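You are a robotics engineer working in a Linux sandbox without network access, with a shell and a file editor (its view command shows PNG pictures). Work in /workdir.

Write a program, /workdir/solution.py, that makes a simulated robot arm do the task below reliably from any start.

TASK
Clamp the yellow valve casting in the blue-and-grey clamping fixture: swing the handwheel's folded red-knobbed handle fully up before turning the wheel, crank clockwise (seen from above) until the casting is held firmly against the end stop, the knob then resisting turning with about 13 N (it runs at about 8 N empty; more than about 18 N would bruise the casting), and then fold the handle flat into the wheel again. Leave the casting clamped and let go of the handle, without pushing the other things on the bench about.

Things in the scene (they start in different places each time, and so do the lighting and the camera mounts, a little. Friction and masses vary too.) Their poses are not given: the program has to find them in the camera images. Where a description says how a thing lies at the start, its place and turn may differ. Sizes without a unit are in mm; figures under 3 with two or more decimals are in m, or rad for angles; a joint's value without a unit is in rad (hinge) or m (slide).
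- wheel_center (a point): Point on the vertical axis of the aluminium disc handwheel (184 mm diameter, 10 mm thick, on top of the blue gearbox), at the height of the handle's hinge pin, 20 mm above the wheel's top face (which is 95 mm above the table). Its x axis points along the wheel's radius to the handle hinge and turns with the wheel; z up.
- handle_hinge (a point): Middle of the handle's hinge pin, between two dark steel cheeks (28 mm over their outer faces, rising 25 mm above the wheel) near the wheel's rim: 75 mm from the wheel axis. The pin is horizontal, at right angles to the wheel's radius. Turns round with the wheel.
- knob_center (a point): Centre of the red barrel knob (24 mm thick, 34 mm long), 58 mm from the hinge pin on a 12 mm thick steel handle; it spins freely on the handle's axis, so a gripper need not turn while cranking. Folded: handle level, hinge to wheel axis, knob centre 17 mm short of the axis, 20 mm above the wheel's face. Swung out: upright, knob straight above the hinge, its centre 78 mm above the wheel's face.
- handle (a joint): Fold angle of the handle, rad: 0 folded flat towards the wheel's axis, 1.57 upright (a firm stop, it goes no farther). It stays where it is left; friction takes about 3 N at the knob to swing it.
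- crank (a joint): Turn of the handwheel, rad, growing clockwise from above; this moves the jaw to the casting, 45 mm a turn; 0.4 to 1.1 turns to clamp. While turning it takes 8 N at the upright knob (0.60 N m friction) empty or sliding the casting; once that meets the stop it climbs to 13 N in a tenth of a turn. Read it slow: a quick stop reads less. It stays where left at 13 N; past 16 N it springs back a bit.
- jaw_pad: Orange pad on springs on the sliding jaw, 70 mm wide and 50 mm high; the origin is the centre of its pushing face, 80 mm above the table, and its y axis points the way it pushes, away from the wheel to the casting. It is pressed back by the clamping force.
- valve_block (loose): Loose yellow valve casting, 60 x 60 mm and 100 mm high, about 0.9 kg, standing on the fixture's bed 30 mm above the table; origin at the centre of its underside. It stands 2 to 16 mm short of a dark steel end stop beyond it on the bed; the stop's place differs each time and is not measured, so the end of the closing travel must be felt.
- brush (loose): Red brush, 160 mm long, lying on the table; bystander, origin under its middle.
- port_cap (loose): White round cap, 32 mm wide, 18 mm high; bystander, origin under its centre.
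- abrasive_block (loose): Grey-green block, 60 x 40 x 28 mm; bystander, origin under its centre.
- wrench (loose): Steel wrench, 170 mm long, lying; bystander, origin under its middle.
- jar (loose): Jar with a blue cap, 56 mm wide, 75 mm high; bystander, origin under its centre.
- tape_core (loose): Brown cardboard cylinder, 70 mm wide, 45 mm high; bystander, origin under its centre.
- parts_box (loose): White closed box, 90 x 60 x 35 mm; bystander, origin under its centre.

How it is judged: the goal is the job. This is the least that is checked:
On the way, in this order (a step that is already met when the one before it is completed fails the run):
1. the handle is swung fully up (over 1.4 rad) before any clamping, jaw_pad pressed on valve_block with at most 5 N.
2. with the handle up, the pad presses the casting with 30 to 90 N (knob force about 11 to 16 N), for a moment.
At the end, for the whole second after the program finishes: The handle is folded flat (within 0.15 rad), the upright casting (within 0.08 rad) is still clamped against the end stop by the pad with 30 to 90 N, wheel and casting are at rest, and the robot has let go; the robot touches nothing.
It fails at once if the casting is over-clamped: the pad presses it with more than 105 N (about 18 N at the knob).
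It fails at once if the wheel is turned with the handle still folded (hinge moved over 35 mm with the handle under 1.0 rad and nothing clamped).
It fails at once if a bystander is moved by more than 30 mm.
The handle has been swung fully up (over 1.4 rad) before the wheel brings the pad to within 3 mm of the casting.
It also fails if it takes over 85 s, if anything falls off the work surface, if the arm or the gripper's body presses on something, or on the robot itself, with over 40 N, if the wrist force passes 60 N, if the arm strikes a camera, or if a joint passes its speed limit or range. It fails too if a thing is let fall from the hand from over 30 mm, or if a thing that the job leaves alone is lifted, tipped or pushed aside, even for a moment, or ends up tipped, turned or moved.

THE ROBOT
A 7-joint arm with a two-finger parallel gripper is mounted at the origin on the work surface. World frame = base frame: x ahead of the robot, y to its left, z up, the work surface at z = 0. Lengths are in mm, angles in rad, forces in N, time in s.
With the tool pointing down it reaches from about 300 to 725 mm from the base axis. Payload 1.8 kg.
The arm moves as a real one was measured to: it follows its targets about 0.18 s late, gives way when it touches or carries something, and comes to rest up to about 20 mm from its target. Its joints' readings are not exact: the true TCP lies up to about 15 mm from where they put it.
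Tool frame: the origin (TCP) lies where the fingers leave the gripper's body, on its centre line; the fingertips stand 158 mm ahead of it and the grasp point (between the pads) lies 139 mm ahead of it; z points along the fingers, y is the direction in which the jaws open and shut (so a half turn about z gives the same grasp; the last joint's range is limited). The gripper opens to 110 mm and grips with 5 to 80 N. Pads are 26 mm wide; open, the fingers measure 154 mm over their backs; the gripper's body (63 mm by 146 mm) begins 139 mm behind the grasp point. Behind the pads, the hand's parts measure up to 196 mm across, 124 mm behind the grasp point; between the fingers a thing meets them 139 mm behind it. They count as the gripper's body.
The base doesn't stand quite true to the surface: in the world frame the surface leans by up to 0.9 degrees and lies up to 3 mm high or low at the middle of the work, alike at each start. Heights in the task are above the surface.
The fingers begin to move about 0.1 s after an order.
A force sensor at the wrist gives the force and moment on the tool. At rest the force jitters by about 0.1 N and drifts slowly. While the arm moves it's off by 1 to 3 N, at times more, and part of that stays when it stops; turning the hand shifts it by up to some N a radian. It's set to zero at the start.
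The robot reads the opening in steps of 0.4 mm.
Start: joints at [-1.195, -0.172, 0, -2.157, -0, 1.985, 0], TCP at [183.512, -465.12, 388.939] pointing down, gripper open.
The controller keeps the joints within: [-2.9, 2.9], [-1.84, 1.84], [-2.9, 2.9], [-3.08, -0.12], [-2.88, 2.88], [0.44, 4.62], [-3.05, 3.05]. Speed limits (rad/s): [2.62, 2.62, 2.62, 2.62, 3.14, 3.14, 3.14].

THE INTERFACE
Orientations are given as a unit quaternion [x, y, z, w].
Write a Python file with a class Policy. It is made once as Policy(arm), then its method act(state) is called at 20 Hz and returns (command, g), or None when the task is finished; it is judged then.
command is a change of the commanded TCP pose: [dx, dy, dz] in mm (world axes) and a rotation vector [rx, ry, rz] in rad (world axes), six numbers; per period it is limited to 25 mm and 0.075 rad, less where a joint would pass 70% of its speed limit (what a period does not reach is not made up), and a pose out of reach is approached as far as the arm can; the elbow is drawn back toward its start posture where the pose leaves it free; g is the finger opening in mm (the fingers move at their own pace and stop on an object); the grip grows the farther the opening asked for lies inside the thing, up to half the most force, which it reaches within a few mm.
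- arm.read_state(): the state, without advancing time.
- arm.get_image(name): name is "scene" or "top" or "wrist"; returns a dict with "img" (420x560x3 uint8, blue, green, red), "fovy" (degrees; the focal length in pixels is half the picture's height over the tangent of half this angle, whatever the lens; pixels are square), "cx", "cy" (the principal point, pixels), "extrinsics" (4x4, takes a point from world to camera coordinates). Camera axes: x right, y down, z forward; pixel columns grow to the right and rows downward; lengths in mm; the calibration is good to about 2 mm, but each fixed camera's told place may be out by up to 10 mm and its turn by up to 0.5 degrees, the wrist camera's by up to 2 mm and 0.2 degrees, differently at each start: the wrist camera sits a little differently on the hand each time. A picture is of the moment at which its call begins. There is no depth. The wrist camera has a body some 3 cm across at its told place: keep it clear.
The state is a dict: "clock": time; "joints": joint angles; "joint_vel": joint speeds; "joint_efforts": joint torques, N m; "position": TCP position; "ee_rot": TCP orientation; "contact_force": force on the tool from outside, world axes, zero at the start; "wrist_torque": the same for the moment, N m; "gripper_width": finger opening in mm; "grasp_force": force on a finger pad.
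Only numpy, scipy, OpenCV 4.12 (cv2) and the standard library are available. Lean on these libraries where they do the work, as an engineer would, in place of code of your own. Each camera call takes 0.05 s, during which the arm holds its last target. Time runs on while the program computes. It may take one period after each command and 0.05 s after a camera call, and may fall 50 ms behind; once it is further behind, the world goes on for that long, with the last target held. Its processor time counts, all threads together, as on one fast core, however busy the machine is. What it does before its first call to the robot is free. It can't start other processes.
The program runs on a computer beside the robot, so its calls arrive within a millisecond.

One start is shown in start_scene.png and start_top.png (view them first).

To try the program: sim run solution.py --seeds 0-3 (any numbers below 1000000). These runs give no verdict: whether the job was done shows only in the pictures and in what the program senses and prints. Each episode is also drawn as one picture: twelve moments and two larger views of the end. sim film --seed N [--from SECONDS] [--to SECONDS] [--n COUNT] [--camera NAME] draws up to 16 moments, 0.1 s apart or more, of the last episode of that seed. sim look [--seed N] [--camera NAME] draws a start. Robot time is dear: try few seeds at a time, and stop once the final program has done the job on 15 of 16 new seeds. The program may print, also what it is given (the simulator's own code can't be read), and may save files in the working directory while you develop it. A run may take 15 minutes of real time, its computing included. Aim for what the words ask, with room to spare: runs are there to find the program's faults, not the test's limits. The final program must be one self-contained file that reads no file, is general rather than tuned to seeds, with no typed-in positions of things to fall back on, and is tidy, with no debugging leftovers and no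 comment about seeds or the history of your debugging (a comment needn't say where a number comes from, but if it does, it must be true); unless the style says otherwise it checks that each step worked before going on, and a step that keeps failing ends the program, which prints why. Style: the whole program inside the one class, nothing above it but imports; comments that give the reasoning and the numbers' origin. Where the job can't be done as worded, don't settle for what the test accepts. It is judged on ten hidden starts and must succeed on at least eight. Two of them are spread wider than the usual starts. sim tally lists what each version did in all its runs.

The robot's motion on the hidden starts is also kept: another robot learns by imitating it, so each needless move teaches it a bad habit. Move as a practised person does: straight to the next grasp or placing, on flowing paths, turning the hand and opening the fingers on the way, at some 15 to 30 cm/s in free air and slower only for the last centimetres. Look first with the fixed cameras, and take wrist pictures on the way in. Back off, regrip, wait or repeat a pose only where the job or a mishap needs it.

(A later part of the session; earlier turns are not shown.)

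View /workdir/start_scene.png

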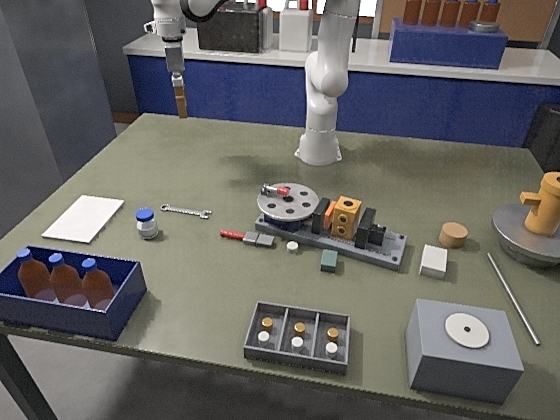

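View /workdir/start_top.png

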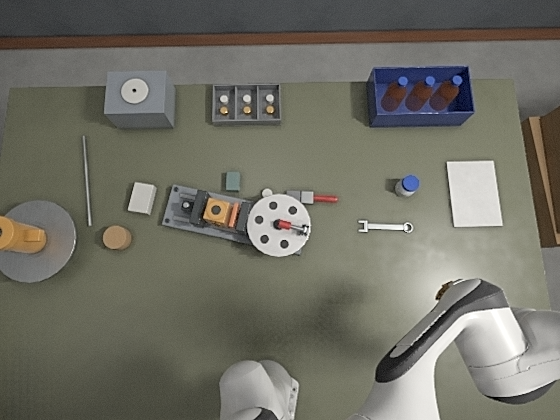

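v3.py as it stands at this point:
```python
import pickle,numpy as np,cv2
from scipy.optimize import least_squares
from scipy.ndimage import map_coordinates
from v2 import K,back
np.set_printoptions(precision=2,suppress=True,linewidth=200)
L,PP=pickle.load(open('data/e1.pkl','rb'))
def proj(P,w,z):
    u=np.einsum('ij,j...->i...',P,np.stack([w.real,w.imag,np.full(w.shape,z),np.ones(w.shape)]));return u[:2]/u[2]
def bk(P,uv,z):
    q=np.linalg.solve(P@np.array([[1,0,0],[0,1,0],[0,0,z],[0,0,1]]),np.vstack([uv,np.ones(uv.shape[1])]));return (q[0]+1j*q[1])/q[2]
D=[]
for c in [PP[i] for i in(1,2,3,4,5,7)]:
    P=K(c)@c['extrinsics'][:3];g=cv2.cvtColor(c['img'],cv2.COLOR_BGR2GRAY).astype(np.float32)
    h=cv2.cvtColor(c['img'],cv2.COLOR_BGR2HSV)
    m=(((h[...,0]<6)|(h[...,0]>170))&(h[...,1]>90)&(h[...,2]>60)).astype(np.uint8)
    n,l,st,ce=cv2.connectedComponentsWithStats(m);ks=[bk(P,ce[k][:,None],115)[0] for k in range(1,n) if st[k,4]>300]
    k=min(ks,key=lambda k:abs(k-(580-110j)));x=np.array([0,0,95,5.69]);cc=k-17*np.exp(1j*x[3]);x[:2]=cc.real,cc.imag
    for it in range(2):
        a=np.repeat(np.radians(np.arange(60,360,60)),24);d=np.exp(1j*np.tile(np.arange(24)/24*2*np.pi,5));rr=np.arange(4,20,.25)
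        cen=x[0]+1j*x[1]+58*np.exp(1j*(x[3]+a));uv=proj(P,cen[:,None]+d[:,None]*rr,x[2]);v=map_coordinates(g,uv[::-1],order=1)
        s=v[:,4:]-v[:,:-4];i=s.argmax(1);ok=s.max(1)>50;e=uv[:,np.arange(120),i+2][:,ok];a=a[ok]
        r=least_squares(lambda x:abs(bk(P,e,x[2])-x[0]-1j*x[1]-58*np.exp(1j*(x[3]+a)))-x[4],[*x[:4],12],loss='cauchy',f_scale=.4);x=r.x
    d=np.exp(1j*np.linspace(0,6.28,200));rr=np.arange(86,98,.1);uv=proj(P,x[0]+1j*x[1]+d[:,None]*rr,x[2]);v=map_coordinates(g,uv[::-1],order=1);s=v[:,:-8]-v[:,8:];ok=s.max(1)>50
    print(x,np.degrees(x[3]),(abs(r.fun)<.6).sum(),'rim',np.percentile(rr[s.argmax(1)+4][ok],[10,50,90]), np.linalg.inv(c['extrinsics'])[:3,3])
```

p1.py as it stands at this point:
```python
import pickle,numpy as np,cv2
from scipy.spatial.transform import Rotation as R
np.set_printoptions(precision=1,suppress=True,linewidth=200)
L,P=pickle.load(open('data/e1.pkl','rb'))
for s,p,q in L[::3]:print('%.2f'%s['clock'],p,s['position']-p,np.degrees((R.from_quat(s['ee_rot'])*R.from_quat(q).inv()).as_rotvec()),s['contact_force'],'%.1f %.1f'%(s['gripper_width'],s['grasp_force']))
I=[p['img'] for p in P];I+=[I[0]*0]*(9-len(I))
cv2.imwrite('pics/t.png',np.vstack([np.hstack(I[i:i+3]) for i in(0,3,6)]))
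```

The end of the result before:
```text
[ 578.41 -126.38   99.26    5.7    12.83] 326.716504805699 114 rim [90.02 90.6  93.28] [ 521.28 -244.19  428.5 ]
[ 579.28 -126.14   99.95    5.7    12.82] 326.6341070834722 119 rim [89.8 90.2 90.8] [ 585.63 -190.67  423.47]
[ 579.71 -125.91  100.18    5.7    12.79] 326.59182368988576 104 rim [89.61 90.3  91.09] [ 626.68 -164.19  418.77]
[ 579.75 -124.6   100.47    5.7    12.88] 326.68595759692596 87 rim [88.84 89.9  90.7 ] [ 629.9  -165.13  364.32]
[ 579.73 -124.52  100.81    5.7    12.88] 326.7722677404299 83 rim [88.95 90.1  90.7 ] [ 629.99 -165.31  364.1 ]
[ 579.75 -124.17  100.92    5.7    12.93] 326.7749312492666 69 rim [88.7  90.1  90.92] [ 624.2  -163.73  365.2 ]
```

```bash
cd /workdir; cat > base.py <<'E'
import numpy as np, cv2, pickle, time
from scipy.spatial.transform import Rotation as R
from scipy.optimize import least_squares
from scipy.ndimage import map_coordinates
class Base:
    RING=58.8; PINCH=147.
    def __init__(s, arm):
        s.arm=arm; s.gen=s.run(); s.log=[]; s.pics=[]; s.tag=''; s.f0=np.zeros(3); s.ref=None
    def act(s, st):
        s.st=st; s.rot=R.from_quat(st['ee_rot']); s.pos=st['position']+s.rot.apply([0,0,s.PINCH]); s.f=st['contact_force']-s.f0
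        if s.ref is None:
            s.ref=s.pos.copy(); s.rref=s.rot; s.cmd=st['position'].copy(); s.rcmd=s.rot; s.I=np.zeros(3); s.J=np.zeros(3); s.hist=[(s.ref,s.rref)]*2; s.exp=s.ref.copy(); s.rexp=s.rref
        r=next(s.gen,None)
        s.log.append(dict(st,tag=s.tag,pos=s.pos,f=s.f,ref=s.ref.copy(),exp=s.exp.copy(),I=s.I.copy(),J=s.J.copy(),rexp=s.rexp.as_quat(),cmd=s.cmd.copy(),rcmd=s.rcmd.as_quat(),c=getattr(s,'c',0),z=getattr(s,'z',0),th=getattr(s,'th',0)))
        if r is None: pickle.dump((s.log,s.pics),open('data/e.pkl','wb'))
        return r
    def snap(s,n='wrist'):
        c=s.arm.get_image(n); c['t']=s.st['clock']; s.pics.append(c)
        f=210/np.tan(np.radians(c['fovy']/2));return c['img'],np.array([[f,0,c['cx']],[0,f,c['cy']],[0,0,1]])@c['extrinsics'][:3]
    def proj(s,P,w,z):
        u=np.einsum('ij,j...->i...',P,np.stack([w.real,w.imag,np.full(w.shape,z),np.ones(w.shape)]));return u[:2]/u[2]
    def bk(s,P,uv,z):
        q=np.linalg.solve(P@np.array([[1,0,0],[0,1,0],[0,0,z],[0,0,1]]),np.vstack([uv,np.ones(uv.shape[1])]));return (q[0]+1j*q[1])/q[2]
    def find(s,img,P):
        h=cv2.cvtColor(img,cv2.COLOR_BGR2HSV)
        m=(((h[...,0]<6)|(h[...,0]>170))&(h[...,1]>90)&(h[...,2]>60)).astype(np.uint8)
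        n,l,st,ce=cv2.connectedComponentsWithStats(m);g=np.log(10+cv2.GaussianBlur(h[...,2].astype(np.float32),(0,0),1.2))
        best=(-9,)
        for k in range(1,n):
            if st[k,4]<20: continue
            q=s.bk(P,ce[k][:,None],115)[0]
            th=np.radians(np.arange(-180,180,2.));cen=q-18*np.exp(1j*th)
            def samp(a): return map_coordinates(g,s.proj(P,cen[:,None]+s.RING*np.exp(1j*(th[:,None]+np.radians(a))),95.)[::-1],order=1,mode='nearest')
            sc=samp(np.arange(30,360,60)).mean(1)-samp(np.arange(60,360,60)).mean(1);i=sc.argmax()
            if sc[i]>best[0]:best=(sc[i],cen[i],th[i])
        print(best);return np.array([best[1].real,best[1].imag,95,best[2]])
    def refine(s,img,P,x):
        g=cv2.cvtColor(img,cv2.COLOR_BGR2GRAY).astype(np.float32)
        for it in range(2):
            a=np.repeat(np.radians(np.arange(60,360,60)),24);d=np.exp(1j*np.tile(np.arange(24)/24*2*np.pi,5));rr=np.arange(3,22,.25)
            cen=x[0]+1j*x[1]+s.RING*np.exp(1j*(x[3]+a));uv=s.proj(P,cen[:,None]+d[:,None]*rr,x[2]);v=map_coordinates(g,uv[::-1],order=1)
            q=v[:,4:]-v[:,:-4];i=q.argmax(1);ok=q.max(1)>30;e=uv[:,np.arange(120),i+2][:,ok];a=a[ok]
            r=least_squares(lambda x:abs(s.bk(P,e,x[2])-x[0]-1j*x[1]-s.RING*np.exp(1j*(x[3]+a)))-13,x,loss='cauchy',f_scale=.5);x=r.x
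        print(x.round(2),(abs(r.fun)<.6).sum());return x
    def step(s,p,r,g,dI=None,ki=2.5,kr=2.5):
        # expected pose: one period of delay + first-order lag
        e=s.exp-s.pos
        s.I=s.I+(ki*.05*e if dI is None else dI)
        s.J=s.J+kr*.05*(s.rexp*s.rot.inv()).as_rotvec()
        s.ref,s.rref=p,r
        s.hist=[s.hist[1],(p,r)]
        s.exp=s.exp+.3*(s.hist[0][0]-s.exp); s.rexp=R.from_rotvec(.3*(s.hist[0][1]*s.rexp.inv()).as_rotvec())*s.rexp
        cmd=p+s.I-r.apply([0,0,s.PINCH]); rc=R.from_rotvec(s.J)*r
        d=np.r_[cmd-s.cmd,(rc*s.rcmd.inv()).as_rotvec()]; s.cmd,s.rcmd=cmd,rc
        return d,g
    def move(s,p,r,T,g,**k):
        p0,r0=s.ref,s.rref;n=int(T*20);rv=(r*r0.inv()).as_rotvec()
        for i in range(1,n+1):
            t=i/n;a=t*t*(3-2*t);yield s.step(p0+a*(p-p0),R.from_rotvec(a*rv)*r0,g,**k)
    def hold(s,T,g,**k): yield from s.move(s.ref,s.rref,T,g,**k)
    def knob(s,th,a,L=58):
        w=s.c+(75-L*np.cos(a))*np.exp(1j*th);return np.array([w.real,w.imag,s.z+20+L*np.sin(a)])
    def setw(s,x): s.c,s.z,s.th=x[0]+1j*x[1],x[2],x[3]
    def down(s,y): return R.from_euler('xz',[np.pi,y])
E
cat base.py - > exp2.py <<'E'
class Policy(Base):
    def run(s):
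        s.setw(s.find(*s.snap('top'))); s.tag='go'
        yield from s.move(s.knob(s.th,0)+[0,0,70],s.down(s.th),2.2,50,ki=1,kr=1)
        im=s.snap();s.setw(s.refine(*im,s.find(*im)))
        s.tag='down'
        yield from s.move(s.knob(s.th,0),s.down(s.th),.9,50)
        yield from s.hold(.5,50); s.f0=s.st['contact_force'].copy()
        im=s.snap();s.refine(*im,np.array([s.c.real,s.c.imag,s.z,s.th]))
        s.tag='touch'
        while s.f[2]<3 and s.ref[2]>s.z-10: yield s.step(s.ref-[0,0,.5],s.rref,50)
        print('touch tip z',s.pos[2]-11,s.z)
        yield from s.move(s.knob(s.th,0),s.down(s.th),.5,50); yield from s.hold(.5,50)
        s.tag='grip'
        for g in(26,24,23.5,23,22.5,22,21.5,21,20,19):
            yield from s.hold(.3,g,ki=0,kr=0)
            if s.st['grasp_force']>7: break
        s.snap(); s.tag='swing'
        u=np.array([np.cos(s.th),np.sin(s.th),0]);t=np.array([u[1],-u[0],0]);Z=np.array([0,0,1.])
        for i in range(1,71):
            a=min(1,i/60)*1.57; d=u*np.sin(a)+Z*np.cos(a); n=np.cross(d,t)
            yield s.step(s.knob(s.th,a),s.rref,g,dI=.125*d*(d@(s.exp-s.pos))+.125*n*(n@(s.exp-s.pos))+.1*t*(t@s.f))
            if i%15==0:s.snap()
            if np.linalg.norm(s.f)>25: break
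        s.snap('scene');s.tag='open'
        yield from s.hold(.8,40,ki=0,kr=0); s.snap()
E
cat > p2.py <<'E'
import pickle,numpy as np,cv2,sys
from scipy.spatial.transform import Rotation as R
np.set_printoptions(precision=1,suppress=True,linewidth=220,sign=' ',floatmode='fixed')
L,P=pickle.load(open(sys.argv[3] if len(sys.argv)>3 else 'data/e.pkl','rb'))
for s in L[::int(sys.argv[1])]:
    if s['clock']<float(sys.argv[2]):continue
    w=s['pos'][0]+1j*s['pos'][1]-s['c'];a=np.angle(w) if abs(w)>60 else s['th']
    M=np.array([[np.cos(a),np.sin(a),0],[np.sin(a),-np.cos(a),0],[0,0,1]])
    print('%5.2f %-5s'%(s['clock'],s['tag']),'r%5.1f a%6.1f h%5.1f'%(abs(w),np.degrees(np.angle(w/np.exp(1j*s['th']))),s['pos'][2]-s['z']),'e',M@(s['pos']-s['exp']),'I',M@s['I'],'F',M@s['f'],'re',M@np.degrees((R.from_quat(s['ee_rot'])*R.from_quat(s['rexp']).inv()).as_rotvec()),'J',M@np.degrees(s['J']),'%.1f %.1f'%(s['gripper_width'],s['grasp_force']))
I=[p['img'] for p in P[1:]];I+=[I[0]*0]*(-len(I)%3)
cv2.imwrite('pics/t.png',np.vstack([np.hstack(I[i:i+3]) for i in range(0,len(I),3)]))
E
sim run exp2.py --seeds 1; python3 p2.py 2 0
```

View /workdir/pics/t.png

```text
seed 1: ran (13.8 s)
  peaks (forces smoothed over 0.04 s; joint_speed as a share of its limit): {'wrist_N': 12.51, 'joint_speed': 0.2}
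  printed:
    (np.float32(0.8239765), np.complex128(567.6731182142053-101.35480582412535j), np.float64(-0.5934119456780721))
    (np.float32(0.56364155), np.complex128(577.4625892052198-122.89840977126799j), np.float64(-0.5934119456780721))
    [ 579.19 -124.66   95.95   -0.58] 101
    [ 578.39 -122.69   96.01   -0.58] 62
    touch tip z 98.574454435539 95.95344826727896
seed 1 drawn, picture: /workdir/pics/film_10_1.png
1 run
 0.00 go    r528.8 a-102.6 h142.0 e [ 0.0  0.0  0.0] I [ 0.0  0.0  0.0] F [ 0.0  0.0  0.0] re [ 0.0  0.0  0.0] J [ 0.0  0.0  0.0] 110.4 0.0
 0.15 go    r528.8 a-102.6 h142.0 e [ 1.1  0.0  0.1] I [-0.0 -0.0 -0.0] F [ 0.0 -0.0  0.0] re [-0.0  0.0 -0.1] J [-0.0 -0.0  0.0] 110.4 0.0
 0.25 go    r528.6 a-102.6 h142.0 e [ 5.6  0.1  0.6] I [-0.2 -0.0 -0.0] F [ 0.3  0.1 -0.3] re [-0.0  0.0 -0.3] J [ 0.0 -0.0  0.0] 84.7 0.0
 0.35 go    r526.0 a-102.5 h141.9 e [12.2 -0.5  1.3] I [-0.8  0.0 -0.1] F [ 0.9  0.4  0.5] re [-0.0  0.0 -0.6] J [ 0.0 -0.0  0.0] 55.2 0.0
 0.45 go    r518.1 a-102.3 h140.5 e [18.2 -1.7  1.3] I [-1.8  0.2 -0.2] F [ 1.3  0.5  0.4] re [-0.2  0.0 -0.6] J [ 0.0 -0.0  0.1] 50.7 0.0
 0.55 go    r503.6 a-102.1 h137.8 e [22.0 -2.8  0.3] I [-3.0  0.5 -0.1] F [-0.1  0.5  0.6] re [-0.6  0.1 -0.3] J [ 0.1 -0.0  0.0] 49.9 0.0
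 0.65 go    r481.8 a-101.9 h134.7 e [22.8 -3.5 -0.6] I [-4.1  0.9  0.0] F [ 0.5 -0.1 -1.3] re [-1.0 -0.0 -0.3] J [ 0.2 -0.0 -0.0] 49.9 0.0
 0.75 go    r454.4 a-101.7 h132.0 e [21.5 -4.3 -0.7] I [-5.0  1.3  0.2] F [-0.4 -0.1 -2.2] re [-1.2 -0.1 -0.3] J [ 0.3 -0.0 -0.1] 49.9 0.0
 0.85 go    r423.1 a-101.4 h129.7 e [19.5 -4.8 -0.1] I [-5.6  1.8  0.4] F [ 0.8 -0.1 -0.7] re [-1.1 -0.0 -0.4] J [ 0.4  0.0 -0.1] 49.9 0.0
 0.95 go    r389.5 a-101.2 h127.6 e [17.5 -4.5  0.9] I [-5.8  2.4  0.5] F [-0.7 -0.2 -0.1] re [-1.0  0.0 -0.4] J [ 0.5 -0.0 -0.2] 49.9 0.0
 1.05 go    r354.5 a-101.0 h125.2 e [16.1 -3.4  1.8] I [-5.8  2.8  0.5] F [ 0.3  0.6  1.2] re [-0.8  0.2 -0.5] J [ 0.6 -0.0 -0.2] 49.9 0.0
 1.15 go    r318.8 a-100.9 h122.4 e [15.2 -1.9  2.4] I [-5.6  3.1  0.4] F [ 0.6  0.3 -1.7] re [-0.5  0.3 -0.6] J [ 0.6 -0.0 -0.3] 49.9 0.0
 1.25 go    r283.2 a-101.0 h120.0 e [ 15.1   0.5   3.5] I [-5.3  3.3  0.3] F [-1.3  0.0 -0.0] re [-0.2  0.4 -0.7] J [ 0.7 -0.1 -0.3] 49.9 0.0
 1.35 go    r248.1 a-101.2 h117.8 e [ 15.6   3.5   4.8] I [-5.0  3.1 -0.0] F [-1.5  0.1  1.0] re [ 0.2  0.6 -0.7] J [ 0.7 -0.1 -0.4] 49.9 0.0
 1.45 go    r213.7 a-101.8 h113.9 e [ 16.4   7.4   4.3] I [-4.9  2.6 -0.3] F [-3.4  0.0 -0.5] re [ 0.6  0.7 -0.8] J [ 0.6 -0.2 -0.4] 49.9 0.0
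 1.55 go    r179.3 a-102.5 h109.7 e [ 16.2  11.0   3.4] I [-4.8  1.7 -0.5] F [-2.1  1.4 -0.0] re [ 0.8  0.5 -0.9] J [ 0.5 -0.3 -0.5] 49.9 0.0
 1.65 go    r145.1 a-103.1 h106.3 e [ 14.5  13.4   3.1] I [-4.6  0.5 -0.6] F [-2.6  2.4 -0.6] re [ 0.7  0.1 -0.9] J [ 0.4 -0.3 -0.5] 49.9 0.0
 1.75 go    r113.8 a-103.0 h103.5 e [ 13.3  14.0   3.3] I [-4.5 -0.8 -0.8] F [-2.1  1.2 -0.7] re [ 0.7 -0.1 -0.9] J [ 0.4 -0.3 -0.5] 49.9 0.0
 1.85 go    r 85.5 a-101.9 h100.7 e [ 11.9  13.3   3.2] I [-4.3 -2.2 -1.0] F [-3.2  0.5  2.3] re [ 0.6 -0.2 -0.7] J [ 0.3 -0.3 -0.5] 49.9 0.0
 1.95 go    r 59.8 a -98.8 h 97.7 e [-12.8   7.3   2.5] I [ 4.1 -3.4 -1.2] F [ 0.7 -3.9 -0.5] re [ 0.1  0.6 -0.6] J [ 0.2  0.3 -0.5] 49.9 0.0
 2.05 go    r 37.6 a -91.3 h 94.5 e [-9.4  4.7  1.2] I [ 4.9 -3.0 -1.2] F [-0.0 -2.8  0.2] re [ 0.3  0.7 -0.4] J [ 0.2  0.2 -0.5] 49.9 0.0
 2.15 go    r 20.5 a -71.2 h 91.2 e [-5.7  0.9 -0.6] I [ 5.4 -2.5 -1.1] F [-0.3 -4.1 -0.5] re [ 0.5  0.7 -0.1] J [ 0.1  0.2 -0.5] 49.9 0.0
 2.25 down  r 12.8 a 141.2 h 87.4 e [-2.0 -4.3 -2.6] I [ 5.7 -1.1 -0.6] F [ 0.9 -4.2 -0.6] re [ 0.7  0.7  0.2] J [-0.0  0.0 -0.6] 49.9 0.0
 2.40 down  r 19.7 a 101.2 h 84.4 e [  2.5 -11.1  -4.3] I [ 5.0  2.2  0.6] F [ 0.5 -3.2  0.3] re [ 1.0  0.7  0.5] J [-0.2 -0.2 -0.8] 49.9 0.0
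 2.50 down  r 19.5 a  93.9 h 83.4 e [ 3.4 -9.4 -1.8] I [ 3.9  5.0  1.7] F [ 0.0 -3.3  0.1] re [ 1.0  0.7  0.3] J [-0.5 -0.3 -0.9] 49.9 0.0
 2.60 down  r 15.0 a  88.2 h 82.0 e [ 2.9 -5.0  2.9] I [ 2.9  6.5  2.0] F [-0.4 -2.8  0.5] re [ 0.8  0.7 -0.2] J [-0.7 -0.5 -0.9] 49.9 0.0
 2.70 down  r  9.3 a  76.9 h 79.0 e [ 1.7 -0.1  8.4] I [ 2.0  6.7  1.3] F [ 0.4 -1.9  1.1] re [ 0.5  0.5 -0.7] J [-0.9 -0.6 -0.8] 49.9 0.0
 2.80 down  r  4.2 a  50.0 h 73.0 e [-1.0  4.1 12.3] I [ 1.7  5.7 -0.3] F [ 0.1 -2.0  1.4] re [ 0.0  0.1 -1.0] J [-0.9 -0.7 -0.6] 49.9 0.0
 2.90 down  r  2.8 a -31.0 h 63.5 e [-4.7  7.0 13.3] I [ 2.2  3.9 -2.3] F [-0.8 -1.9  0.4] re [-0.4 -0.6 -1.3] J [-0.8 -0.6 -0.3] 49.9 0.0
 3.00 down  r  5.8 a -34.5 h 51.6 e [-5.7  7.0 11.5] I [ 3.2  1.9 -4.0] F [-0.3 -1.4  0.0] re [-0.6 -0.9 -1.4] J [-0.7 -0.4  0.1] 49.9 0.0
 3.10 down  r  9.2 a -19.0 h 38.4 e [-4.5  5.2  6.8] I [ 4.0  0.2 -5.0] F [ 0.3 -2.0 -0.5] re [-0.6 -0.9 -1.3] J [-0.5 -0.1  0.4] 49.9 0.0
 3.20 down  r 12.5 a  -8.5 h 25.8 e [-2.7  2.9 -0.1] I [ 4.6 -0.8 -4.7] F [ 1.1 -2.7 -1.4] re [-0.4 -0.9 -1.0] J [-0.4  0.1  0.7] 49.9 0.0
 3.30 down  r 14.9 a  -2.3 h 16.2 e [-1.2  1.1 -6.7] I [ 4.9 -1.2 -3.1] F [ 0.1 -2.4 -1.4] re [-0.3 -0.8 -0.7] J [-0.3  0.3  0.9] 49.9 0.0
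 3.40 down  r 16.0 a  -0.5 h 13.5 e [-0.5  0.4 -7.9] I [ 5.0 -1.4 -0.8] F [-1.6 -1.2  4.3] re [-0.3 -0.7 -0.4] J [-0.3  0.5  1.0] 49.9 2.0
 3.50 down  r 17.8 a   2.8 h 15.0 e [ 1.0 -0.7 -5.7] I [ 4.8 -1.3  0.8] F [ 0.2 -2.7 -0.2] re [-0.3 -0.4 -0.2] J [-0.2  0.6  1.0] 49.9 0.0
 3.60 down  r 18.8 a   4.3 h 15.0 e [ 1.9 -1.4 -5.3] I [ 4.3 -1.0  2.2] F [ 0.2 -2.7 -0.5] re [-0.3 -0.2  0.1] J [-0.1  0.7  1.0] 49.9 0.0
 3.70 touch r 19.5 a   4.0 h 14.9 e [ 2.5 -1.3 -5.2] I [ 3.8 -0.6  3.5] F [ 0.1 -2.5 -0.6] re [-0.4 -0.1  0.2] J [-0.0  0.7  1.0] 49.9 0.0
 3.85 touch r 20.3 a   1.3 h 15.4 e [ 3.3 -0.5 -4.3] I [ 3.0 -0.5  4.7] F [-0.2 -0.3 -0.0] re [-0.5  0.1  0.3] J [ 0.1  0.7  0.9] 49.9 0.0
 3.95 touch r 20.8 a  -0.5 h 16.1 e [ 3.8  0.2 -2.8] I [ 2.0 -0.5  5.6] F [-0.3  0.2  0.1] re [-0.6  0.2  0.3] J [ 0.3  0.6  0.8] 49.9 0.0
 4.05 touch r 21.3 a  -1.9 h 16.8 e [ 4.3  0.7 -1.2] I [ 1.0 -0.6  6.1] F [-0.3 -0.1  0.5] re [-0.7  0.3  0.3] J [ 0.4  0.6  0.7] 49.9 0.0
 4.15 touch r 21.3 a  -1.1 h 17.3 e [ 4.3  0.4  0.2] I [-0.1 -0.8  6.3] F [-0.0  0.1  0.5] re [-0.6  0.3  0.3] J [ 0.6  0.5  0.7] 49.9 0.0
 4.25 touch r 21.0 a   1.1 h 17.4 e [ 4.0 -0.4  1.3] I [-1.1 -0.7  6.2] F [ 0.0  0.3  0.3] re [-0.5  0.2  0.2] J [ 0.7  0.4  0.6] 49.9 0.0
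 4.35 touch r 20.5 a   3.6 h 17.3 e [ 3.5 -1.3  2.1] I [-2.0 -0.5  5.8] F [-0.2  0.1  0.6] re [-0.3  0.1  0.2] J [ 0.8  0.4  0.6] 49.9 0.0
 4.45 touch r 20.3 a   5.7 h 17.1 e [ 3.2 -2.0  2.9] I [-2.8  0.0  5.3] F [-0.2  0.3  0.5] re [-0.2  0.1  0.1] J [ 0.9  0.4  0.5] 49.9 0.0
 4.55 touch r 20.1 a   6.9 h 16.4 e [ 2.9 -2.4  3.3] I [-3.6  0.6  4.6] F [ 0.3 -0.0  0.7] re [-0.1  0.1  0.1] J [ 0.9  0.4  0.5] 49.9 0.0
 4.65 touch r 19.6 a   6.7 h 15.1 e [ 2.4 -2.3  2.9] I [-4.2  1.2  3.9] F [ 0.4  0.3  0.8] re [-0.0  0.0  0.0] J [ 0.9  0.4  0.5] 49.9 0.0
 4.75 touch r 19.3 a   6.3 h 13.6 e [ 2.2 -2.1  2.5] I [-4.7  1.7  3.4] F [-1.0  0.1  5.1] re [ 0.0  0.1  0.0] J [ 0.9  0.4  0.5] 49.9 2.6
 4.85 touch r 19.1 a   6.0 h 14.0 e [ 2.0 -2.0  3.0] I [-5.3  2.2  2.7] F [ 0.2 -0.4  2.0] re [ 0.1  0.1 -0.0] J [ 0.9  0.3  0.5] 49.9 0.5
 4.95 touch r 19.1 a   6.1 h 13.9 e [ 2.0 -2.0  1.9] I [-5.8  2.7  2.0] F [ 0.1 -0.1  2.8] re [ 0.1  0.2 -0.0] J [ 0.8  0.3  0.5] 49.9 1.0
 5.05 touch r 18.8 a   5.2 h 14.0 e [ 1.7 -1.7  0.1] I [-6.2  3.2  1.6] F [ 0.1 -0.1  1.6] re [ 0.1  0.2 -0.0] J [ 0.8  0.2  0.5] 49.9 0.5
 5.15 touch r 18.5 a   3.7 h 14.2 e [ 1.5 -1.2 -2.1] I [-6.6  3.5  1.7] F [ 0.1 -0.1  1.2] re [ 0.1  0.2 -0.0] J [ 0.8  0.2  0.5] 49.9 0.1
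 5.25 touch r 18.3 a   1.0 h 14.6 e [ 1.3 -0.3 -3.5] I [-7.0  3.6  2.3] F [-0.2 -0.2  0.3] re [ 0.1  0.2 -0.0] J [ 0.8  0.1  0.5] 49.9 0.0
 5.35 touch r 18.4 a  -1.0 h 15.6 e [ 1.4  0.3 -3.5] I [-7.3  3.6  3.1] F [ 0.0  0.4  0.7] re [ 0.1  0.3 -0.0] J [ 0.7  0.1  0.5] 49.9 0.0
 5.45 touch r 18.6 a  -1.8 h 16.8 e [ 1.6  0.6 -2.8] I [-7.7  3.5  3.8] F [ 0.1  0.3  0.7] re [ 0.1  0.4 -0.0] J [ 0.7 -0.0  0.5] 49.9 0.0
 5.55 touch r 18.7 a  -1.4 h 17.8 e [ 1.7  0.5 -1.9] I [-8.1  3.3  4.3] F [ 0.2  0.1  0.8] re [ 0.1  0.5 -0.0] J [ 0.7 -0.1  0.5] 49.9 0.0
 5.65 touch r 18.6 a  -0.4 h 18.6 e [ 1.6  0.1 -1.3] I [-8.5  3.3  4.6] F [-0.1  0.2  0.4] re [ 0.1  0.5 -0.0] J [ 0.7 -0.3  0.5] 49.9 0.0
 5.75 grip  r 18.5 a   0.8 h 19.1 e [ 1.5 -0.3 -0.9] I [-8.7  3.3  4.8] F [-0.3  0.0  0.7] re [ 0.2  0.6 -0.0] J [ 0.6 -0.3  0.5] 49.9 0.0
 5.85 grip  r 18.3 a   1.7 h 19.3 e [ 1.3 -0.5 -0.7] I [-8.7  3.3  4.8] F [-0.1  0.3  0.7] re [ 0.2  0.6 -0.0] J [ 0.6 -0.3  0.5] 49.9 0.0
 5.95 grip  r 18.2 a   2.0 h 19.3 e [ 1.2 -0.6 -0.7] I [-8.7  3.3  4.8] F [-0.3  0.3  0.6] re [ 0.2  0.6 -0.0] J [ 0.6 -0.3  0.5] 31.4 0.0
 6.05 grip  r 18.2 a   1.3 h 19.3 e [ 1.2 -0.4 -0.7] I [-8.7  3.3  4.8] F [-0.0  1.1  1.0] re [ 0.1  0.6 -0.0] J [ 0.6 -0.3  0.5] 26.5 0.5
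 6.15 grip  r 18.2 a  -0.9 h 19.1 e [ 1.2  0.3 -0.9] I [-8.7  3.3  4.8] F [-0.1  0.3  0.5] re [ 0.1  0.6 -0.0] J [ 0.6 -0.3  0.5] 26.1 0.0
 6.25 grip  r 18.3 a  -3.0 h 18.9 e [ 1.3  1.0 -1.1] I [-8.7  3.3  4.8] F [-0.5  0.6  0.7] re [ 0.1  0.5 -0.0] J [ 0.6 -0.3  0.5] 24.2 0.2
 6.35 grip  r 18.2 a  -3.3 h 18.9 e [ 1.2  1.0 -1.1] I [-8.7  3.3  4.8] F [-0.4  0.7  0.4] re [ 0.1  0.5 -0.0] J [ 0.6 -0.3  0.5] 24.2 0.2
 6.45 grip  r 18.2 a  -3.3 h 18.9 e [ 1.2  1.0 -1.1] I [-8.7  3.3  4.8] F [-0.4  0.7  0.5] re [ 0.0  0.6 -0.0] J [ 0.6 -0.3  0.5] 24.2 0.2
 6.55 grip  r 18.3 a  -3.7 h 18.9 e [ 1.2  1.2 -1.1] I [-8.7  3.3  4.8] F [-0.3  0.6  0.6] re [ 0.0  0.6 -0.0] J [ 0.6 -0.3  0.5] 23.4 0.7
 6.65 grip  r 18.3 a  -3.7 h 18.9 e [ 1.2  1.2 -1.1] I [-8.7  3.3  4.8] F [-0.3  0.6  0.5] re [ 0.0  0.6 -0.0] J [ 0.6 -0.3  0.5] 23.4 0.9
 6.75 grip  r 18.3 a  -3.6 h 18.9 e [ 1.2  1.2 -1.1] I [-8.7  3.3  4.8] F [-0.3  0.6  0.5] re [ 0.0  0.6 -0.0] J [ 0.6 -0.3  0.5] 23.4 0.9
 6.85 grip  r 18.3 a  -3.7 h 18.9 e [ 1.2  1.2 -1.1] I [-8.7  3.3  4.8] F [-0.3  0.6  0.6] re [ 0.0  0.6 -0.0] J [ 0.6 -0.3  0.5] 23.1 2.3
 6.95 grip  r 18.3 a  -3.7 h 18.9 e [ 1.2  1.2 -1.1] I [-8.7  3.3  4.8] F [-0.3  0.6  0.5] re [ 0.0  0.6 -0.0] J [ 0.6 -0.3  0.5] 23.1 2.4
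 7.05 grip  r 18.3 a  -3.7 h 18.9 e [ 1.2  1.2 -1.1] I [-8.7  3.3  4.8] F [-0.2  0.6  0.5] re [ 0.0  0.6 -0.0] J [ 0.6 -0.3  0.5] 23.1 2.4
 7.15 grip  r 18.3 a  -3.7 h 18.9 e [ 1.2  1.2 -1.1] I [-8.7  3.3  4.8] F [-0.3  0.6  0.6] re [-0.0  0.6 -0.0] J [ 0.6 -0.3  0.5] 22.7 4.2
 7.25 grip  r 18.3 a  -3.7 h 18.9 e [ 1.2  1.2 -1.1] I [-8.7  3.3  4.8] F [-0.3  0.6  0.6] re [-0.0  0.6 -0.0] J [ 0.6 -0.3  0.5] 22.7 4.4
 7.35 grip  r 18.3 a  -3.7 h 18.9 e [ 1.2  1.2 -1.1] I [-8.7  3.3  4.8] F [-0.3  0.7  0.5] re [-0.0  0.6 -0.0] J [ 0.6 -0.3  0.5] 22.7 4.4
 7.45 grip  r 18.3 a  -3.7 h 18.9 e [ 1.2  1.2 -1.1] I [-8.7  3.3  4.8] F [-0.3  0.6  0.6] re [-0.0  0.6 -0.0] J [ 0.6 -0.3  0.5] 22.3 6.4
 7.55 grip  r 18.3 a  -3.7 h 19.0 e [ 1.2  1.2 -1.0] I [-8.7  3.3  4.8] F [-0.3  0.6  0.6] re [-0.0  0.6 -0.0] J [ 0.6 -0.3  0.5] 22.3 6.6
 7.65 grip  r 18.3 a  -3.7 h 19.0 e [ 1.2  1.2 -1.0] I [-8.7  3.3  4.8] F [-0.3  0.6  0.6] re [-0.0  0.6 -0.0] J [ 0.6 -0.3  0.5] 22.3 6.6
 7.75 grip  r 18.3 a  -3.8 h 19.0 e [ 1.2  1.2 -1.0] I [-8.7  3.3  4.8] F [-0.3  0.7  0.7] re [-0.0  0.6 -0.0] J [ 0.6 -0.3  0.5] 21.9 11.0
 7.85 swing r 18.3 a  -3.8 h 19.0 e [ 1.2  1.2 -1.0] I [-8.9  3.3  4.9] F [-0.4  0.6  0.7] re [-0.0  0.6 -0.0] J [ 0.6 -0.4  0.5] 21.9 11.4
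 8.00 swing r 18.3 a  -3.8 h 19.0 e [ 1.2  1.2 -2.3] I [-9.2  3.5  5.2] F [-0.3  0.6  0.5] re [-0.0  0.6 -0.0] J [ 0.6 -0.6  0.6] 21.9 11.4
 8.10 swing r 18.3 a  -3.8 h 19.1 e [ 1.1  1.2 -4.3] I [-9.5  3.6  5.9] F [ 0.1  0.5 -1.1] re [-0.0  0.6 -0.0] J [ 0.6 -0.7  0.6] 21.9 11.4
 8.20 swing r 18.2 a  -3.9 h 19.1 e [ 0.8  1.2 -6.8] I [-9.7  3.6  7.1] F [ 1.0 -0.1 -2.8] re [ 0.0  0.6 -0.0] J [ 0.6 -0.8  0.6] 21.9 11.4
 8.30 swing r 18.2 a  -4.0 h 19.8 e [ 0.4  1.3 -9.0] I [-9.9  3.6  8.9] F [ 1.6 -0.2 -3.0] re [ 0.1  0.5 -0.0] J [ 0.6 -1.0  0.6] 21.9 11.4
 8.40 swing r 18.2 a  -4.2 h 21.6 e [ -0.2   1.3 -10.0] I [-9.9  3.5 11.0] F [ 3.0 -0.6 -4.1] re [ 0.1  0.6 -0.0] J [ 0.6 -1.1  0.6] 21.9 11.4
 8.50 swing r 18.4 a  -4.4 h 24.7 e [-0.7  1.4 -9.9] I [-9.9  3.3 13.1] F [ 3.5 -0.7 -5.4] re [ 0.2  0.6 -0.0] J [ 0.6 -1.3  0.6] 21.9 11.5
 8.60 swing r 18.8 a  -4.7 h 28.5 e [-1.1  1.5 -9.0] I [-9.7  3.2 15.1] F [ 2.9 -1.0 -5.9] re [ 0.1  0.5 -0.0] J [ 0.5 -1.4  0.6] 21.9 11.5
 8.75 swing r 20.0 a  -4.9 h 35.0 e [-0.9  1.7 -5.3] I [-9.6  3.0 16.4] F [ 3.8 -0.8 -6.0] re [ 0.1  0.3 -0.0] J [ 0.5 -1.5  0.6] 21.9 11.7
 8.85 swing r 20.9 a  -4.9 h 38.5 e [-1.1  1.8 -4.6] I [-9.5  2.9 17.2] F [ 4.0 -0.4 -6.2] re [ 0.0  0.2 -0.0] J [ 0.5 -1.6  0.6] 21.9 11.8
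 8.95 swing r 21.8 a  -5.0 h 41.4 e [-1.5  1.9 -4.4] I [-9.3  2.8 18.0] F [ 3.8 -0.6 -7.5] re [-0.0  0.2 -0.0] J [ 0.5 -1.6  0.6] 21.9 12.0
 9.05 swing r 22.8 a  -5.0 h 44.4 e [-1.9  2.0 -4.1] I [-9.0  2.7 18.7] F [ 4.6 -1.0 -7.8] re [-0.0  0.1 -0.0] J [ 0.5 -1.6  0.6] 21.9 12.1
 9.15 swing r 24.1 a  -4.9 h 47.5 e [-2.2  2.1 -3.6] I [-8.6  2.5 19.3] F [ 4.6 -0.8 -7.6] re [-0.0  0.1 -0.0] J [ 0.5 -1.7  0.6] 21.9 12.3
 9.25 swing r 25.5 a  -4.9 h 50.7 e [-2.5  2.2 -2.9] I [-8.2  2.3 19.8] F [ 4.9 -1.3 -8.7] re [-0.0  0.1 -0.0] J [ 0.5 -1.7  0.6] 21.9 12.6
 9.35 swing r 27.0 a  -4.8 h 53.8 e [-2.8  2.2 -2.2] I [-7.8  2.0 20.0] F [ 5.1 -0.9 -9.8] re [ 0.0  0.2 -0.0] J [ 0.5 -1.7  0.6] 21.9 12.7
 9.45 swing r 28.5 a  -4.7 h 56.7 e [-3.2  2.3 -1.6] I [-7.2  1.8 20.2] F [  5.1  -1.2 -10.7] re [ 0.0  0.2 -0.0] J [ 0.5 -1.8  0.6] 21.9 12.9
 9.60 swing r 30.3 a  -4.6 h 59.5 e [-3.5  2.4 -1.1] I [-6.7  1.5 20.1] F [  4.2  -1.4 -10.1] re [-0.0  0.0 -0.0] J [ 0.5 -1.8  0.6] 21.9 13.0
 9.70 swing r 30.9 a  -4.5 h 60.3 e [-5.1  2.4 -2.4] I [-5.8  1.3 20.4] F [  4.4  -1.2 -10.8] re [-0.1 -0.2 -0.0] J [ 0.5 -1.8  0.7] 21.9 13.0
 9.80 swing r 31.8 a  -4.5 h 61.3 e [-6.5  2.5 -3.3] I [-4.5  1.1 20.9] F [ 3.2 -0.5 -9.8] re [-0.1 -0.4 -0.0] J [ 0.5 -1.7  0.7] 21.9 13.0
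 9.90 swing r 33.1 a  -4.4 h 63.0 e [-7.6  2.5 -3.5] I [-3.0  1.0 21.5] F [  2.5  -0.5 -10.7] re [-0.2 -0.6  0.0] J [ 0.6 -1.5  0.7] 21.9 13.1
10.00 swing r 35.0 a  -4.3 h 65.1 e [-8.2  2.6 -3.2] I [-1.3  0.9 22.1] F [  2.2  -0.8 -10.4] re [-0.2 -0.7  0.0] J [ 0.6 -1.4  0.6] 21.9 13.1
10.10 swing r 37.1 a  -4.2 h 67.3 e [-8.6  2.7 -2.5] I [  0.5   0.7  22.6] F [  1.8  -0.7 -10.0] re [-0.2 -0.9  0.0] J [ 0.7 -1.2  0.6] 21.9 13.1
10.20 swing r 39.5 a  -4.0 h 69.5 e [-8.8  2.8 -1.8] I [  2.4   0.6  22.9] F [ 0.8 -0.6 -9.5] re [-0.2 -1.0  0.0] J [ 0.7 -0.9  0.6] 21.9 13.0
10.35 swing r 43.6 a  -3.7 h 72.8 e [-7.5  2.8  0.1] I [  4.1   0.6  22.9] F [-0.1  0.2 -8.5] re [-0.3 -1.0  0.0] J [ 0.8 -0.7  0.6] 21.9 12.7
10.45 swing r 46.0 a  -3.6 h 74.5 e [-7.8  2.9  0.7] I [  5.7   0.6  22.6] F [-1.2  0.1 -7.7] re [-0.3 -1.0  0.0] J [ 0.9 -0.4  0.6] 21.9 12.5
10.55 swing r 48.6 a  -3.5 h 76.0 e [-8.1  2.9  1.2] I [  7.3   0.7  22.3] F [-1.7  0.6 -8.2] re [-0.3 -1.0  0.0] J [ 0.9 -0.2  0.6] 21.9 12.4
10.65 swing r 51.8 a  -3.3 h 77.8 e [-7.8  3.0  2.0] I [  8.9   0.7  21.7] F [-2.3  0.5 -7.3] re [-0.2 -0.9  0.0] J [ 1.0  0.1  0.6] 21.9 12.2
10.75 swing r 55.4 a  -3.1 h 79.4 e [-7.1  3.0  3.0] I [ 10.4   0.9  20.9] F [-2.9  0.6 -6.3] re [-0.2 -0.8  0.0] J [ 1.1  0.3  0.6] 21.9 12.0
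10.85 swing r 59.4 a  -2.9 h 81.0 e [-6.1  3.0  4.0] I [ 11.6   0.9  19.9] F [-3.9  0.4 -4.9] re [-0.2 -0.6  0.0] J [ 1.1  0.5  0.6] 21.9 11.8
10.95 swing r 63.5 a  -2.8 h 82.3 e [-4.8  3.3  4.8] I [ 12.6   0.4  18.7] F [-3.7  0.7 -3.8] re [-0.2 -0.5  0.0] J [ 1.2  0.5  0.6] 21.9 11.7
11.05 swing r 67.5 a  -2.6 h 83.2 e [-3.8  3.3  5.5] I [ 13.3   0.7  17.4] F [-4.2  1.4 -3.0] re [-0.1 -0.3  0.0] J [ 1.2  0.6  0.6] 21.9 11.6
11.20 swing r 73.0 a  -2.5 h 84.0 e [-0.1  3.1  6.1] I [ 13.2   1.0  15.8] F [-4.2  1.5 -1.8] re [-0.1 -0.1  0.0] J [ 1.2  0.7  0.6] 21.9 11.5
11.30 swing r 75.4 a  -2.4 h 84.2 e [ 1.4  3.1  6.2] I [ 12.9   1.3  14.2] F [-4.3  1.6 -1.2] re [-0.1 -0.0  0.0] J [ 1.2  0.7  0.6] 21.9 11.5
11.40 swing r 76.3 a  -2.4 h 84.2 e [ 1.8  3.1  6.2] I [ 12.4   1.5  12.7] F [-4.0  1.4 -0.6] re [-0.1  0.0  0.0] J [ 1.3  0.7  0.6] 21.9 11.5
11.50 swing r 76.3 a  -2.4 h 84.2 e [ 1.6  3.1  6.2] I [ 12.1   1.8  11.1] F [-4.1  1.5 -0.5] re [-0.1  0.0  0.0] J [ 1.3  0.7  0.6] 21.9 11.5
11.60 open  r 76.3 a  -2.4 h 84.1 e [ 1.5  3.1  6.1] I [ 11.9   1.9  10.4] F [-4.2  1.5  0.1] re [-0.1 -0.0  0.0] J [ 1.3  0.7  0.6] 21.9 11.5
11.75 open  r 76.3 a  -2.4 h 84.1 e [ 1.4  3.1  6.1] I [ 11.9   1.9  10.4] F [-4.2  1.4  0.6] re [-0.0 -0.0  0.0] J [ 1.3  0.7  0.6] 21.9 11.5
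11.85 open  r 78.3 a  -2.0 h 85.2 e [ 3.4  2.6  7.2] I [ 11.9   2.0  10.4] F [-0.1  0.6  1.1] re [ 0.0  0.2  0.0] J [ 1.3  0.7  0.6] 36.7 0.0
11.95 open  r 80.4 a  -1.8 h 86.9 e [ 5.5  2.3  8.9] I [ 11.9   2.1  10.4] F [ 0.4  0.2  1.0] re [ 0.1  0.5 -0.0] J [ 1.3  0.7  0.6] 39.7 0.0
12.05 open  r 81.5 a  -1.6 h 87.8 e [ 6.5  2.2  9.8] I [ 11.9   2.1  10.4] F [ 0.4  0.2  0.7] re [ 0.2  0.6 -0.0] J [ 1.3  0.7  0.6] 40.1 0.0
12.15 open  r 81.7 a  -1.6 h 88.0 e [  6.8   2.1  10.0] I [ 11.9   2.1  10.4] F [ 0.1  0.2  0.6] re [ 0.2  0.6 -0.0] J [ 1.3  0.7  0.6] 40.1 0.0
12.25 open  r 81.7 a  -1.6 h 87.8 e [ 6.8  2.1  9.8] I [ 11.9   2.1  10.4] F [ 0.0  0.1  0.7] re [ 0.2  0.6 -0.0] J [ 1.3  0.7  0.6] 40.1 0.0
12.35 open  r 81.6 a  -1.6 h 87.5 e [ 6.7  2.1  9.5] I [ 11.9   2.1  10.4] F [ 0.2  0.3  0.7] re [ 0.2  0.6 -0.0] J [ 1.3  0.7  0.6] 40.1 0.0
12.45 open  r 81.6 a  -1.6 h 87.4 e [ 6.7  2.1  9.4] I [ 11.9   2.1  10.4] F [ 0.1  0.3  0.9] re [ 0.1  0.6 -0.0] J [ 1.3  0.7  0.6] 40.1 0.0
```

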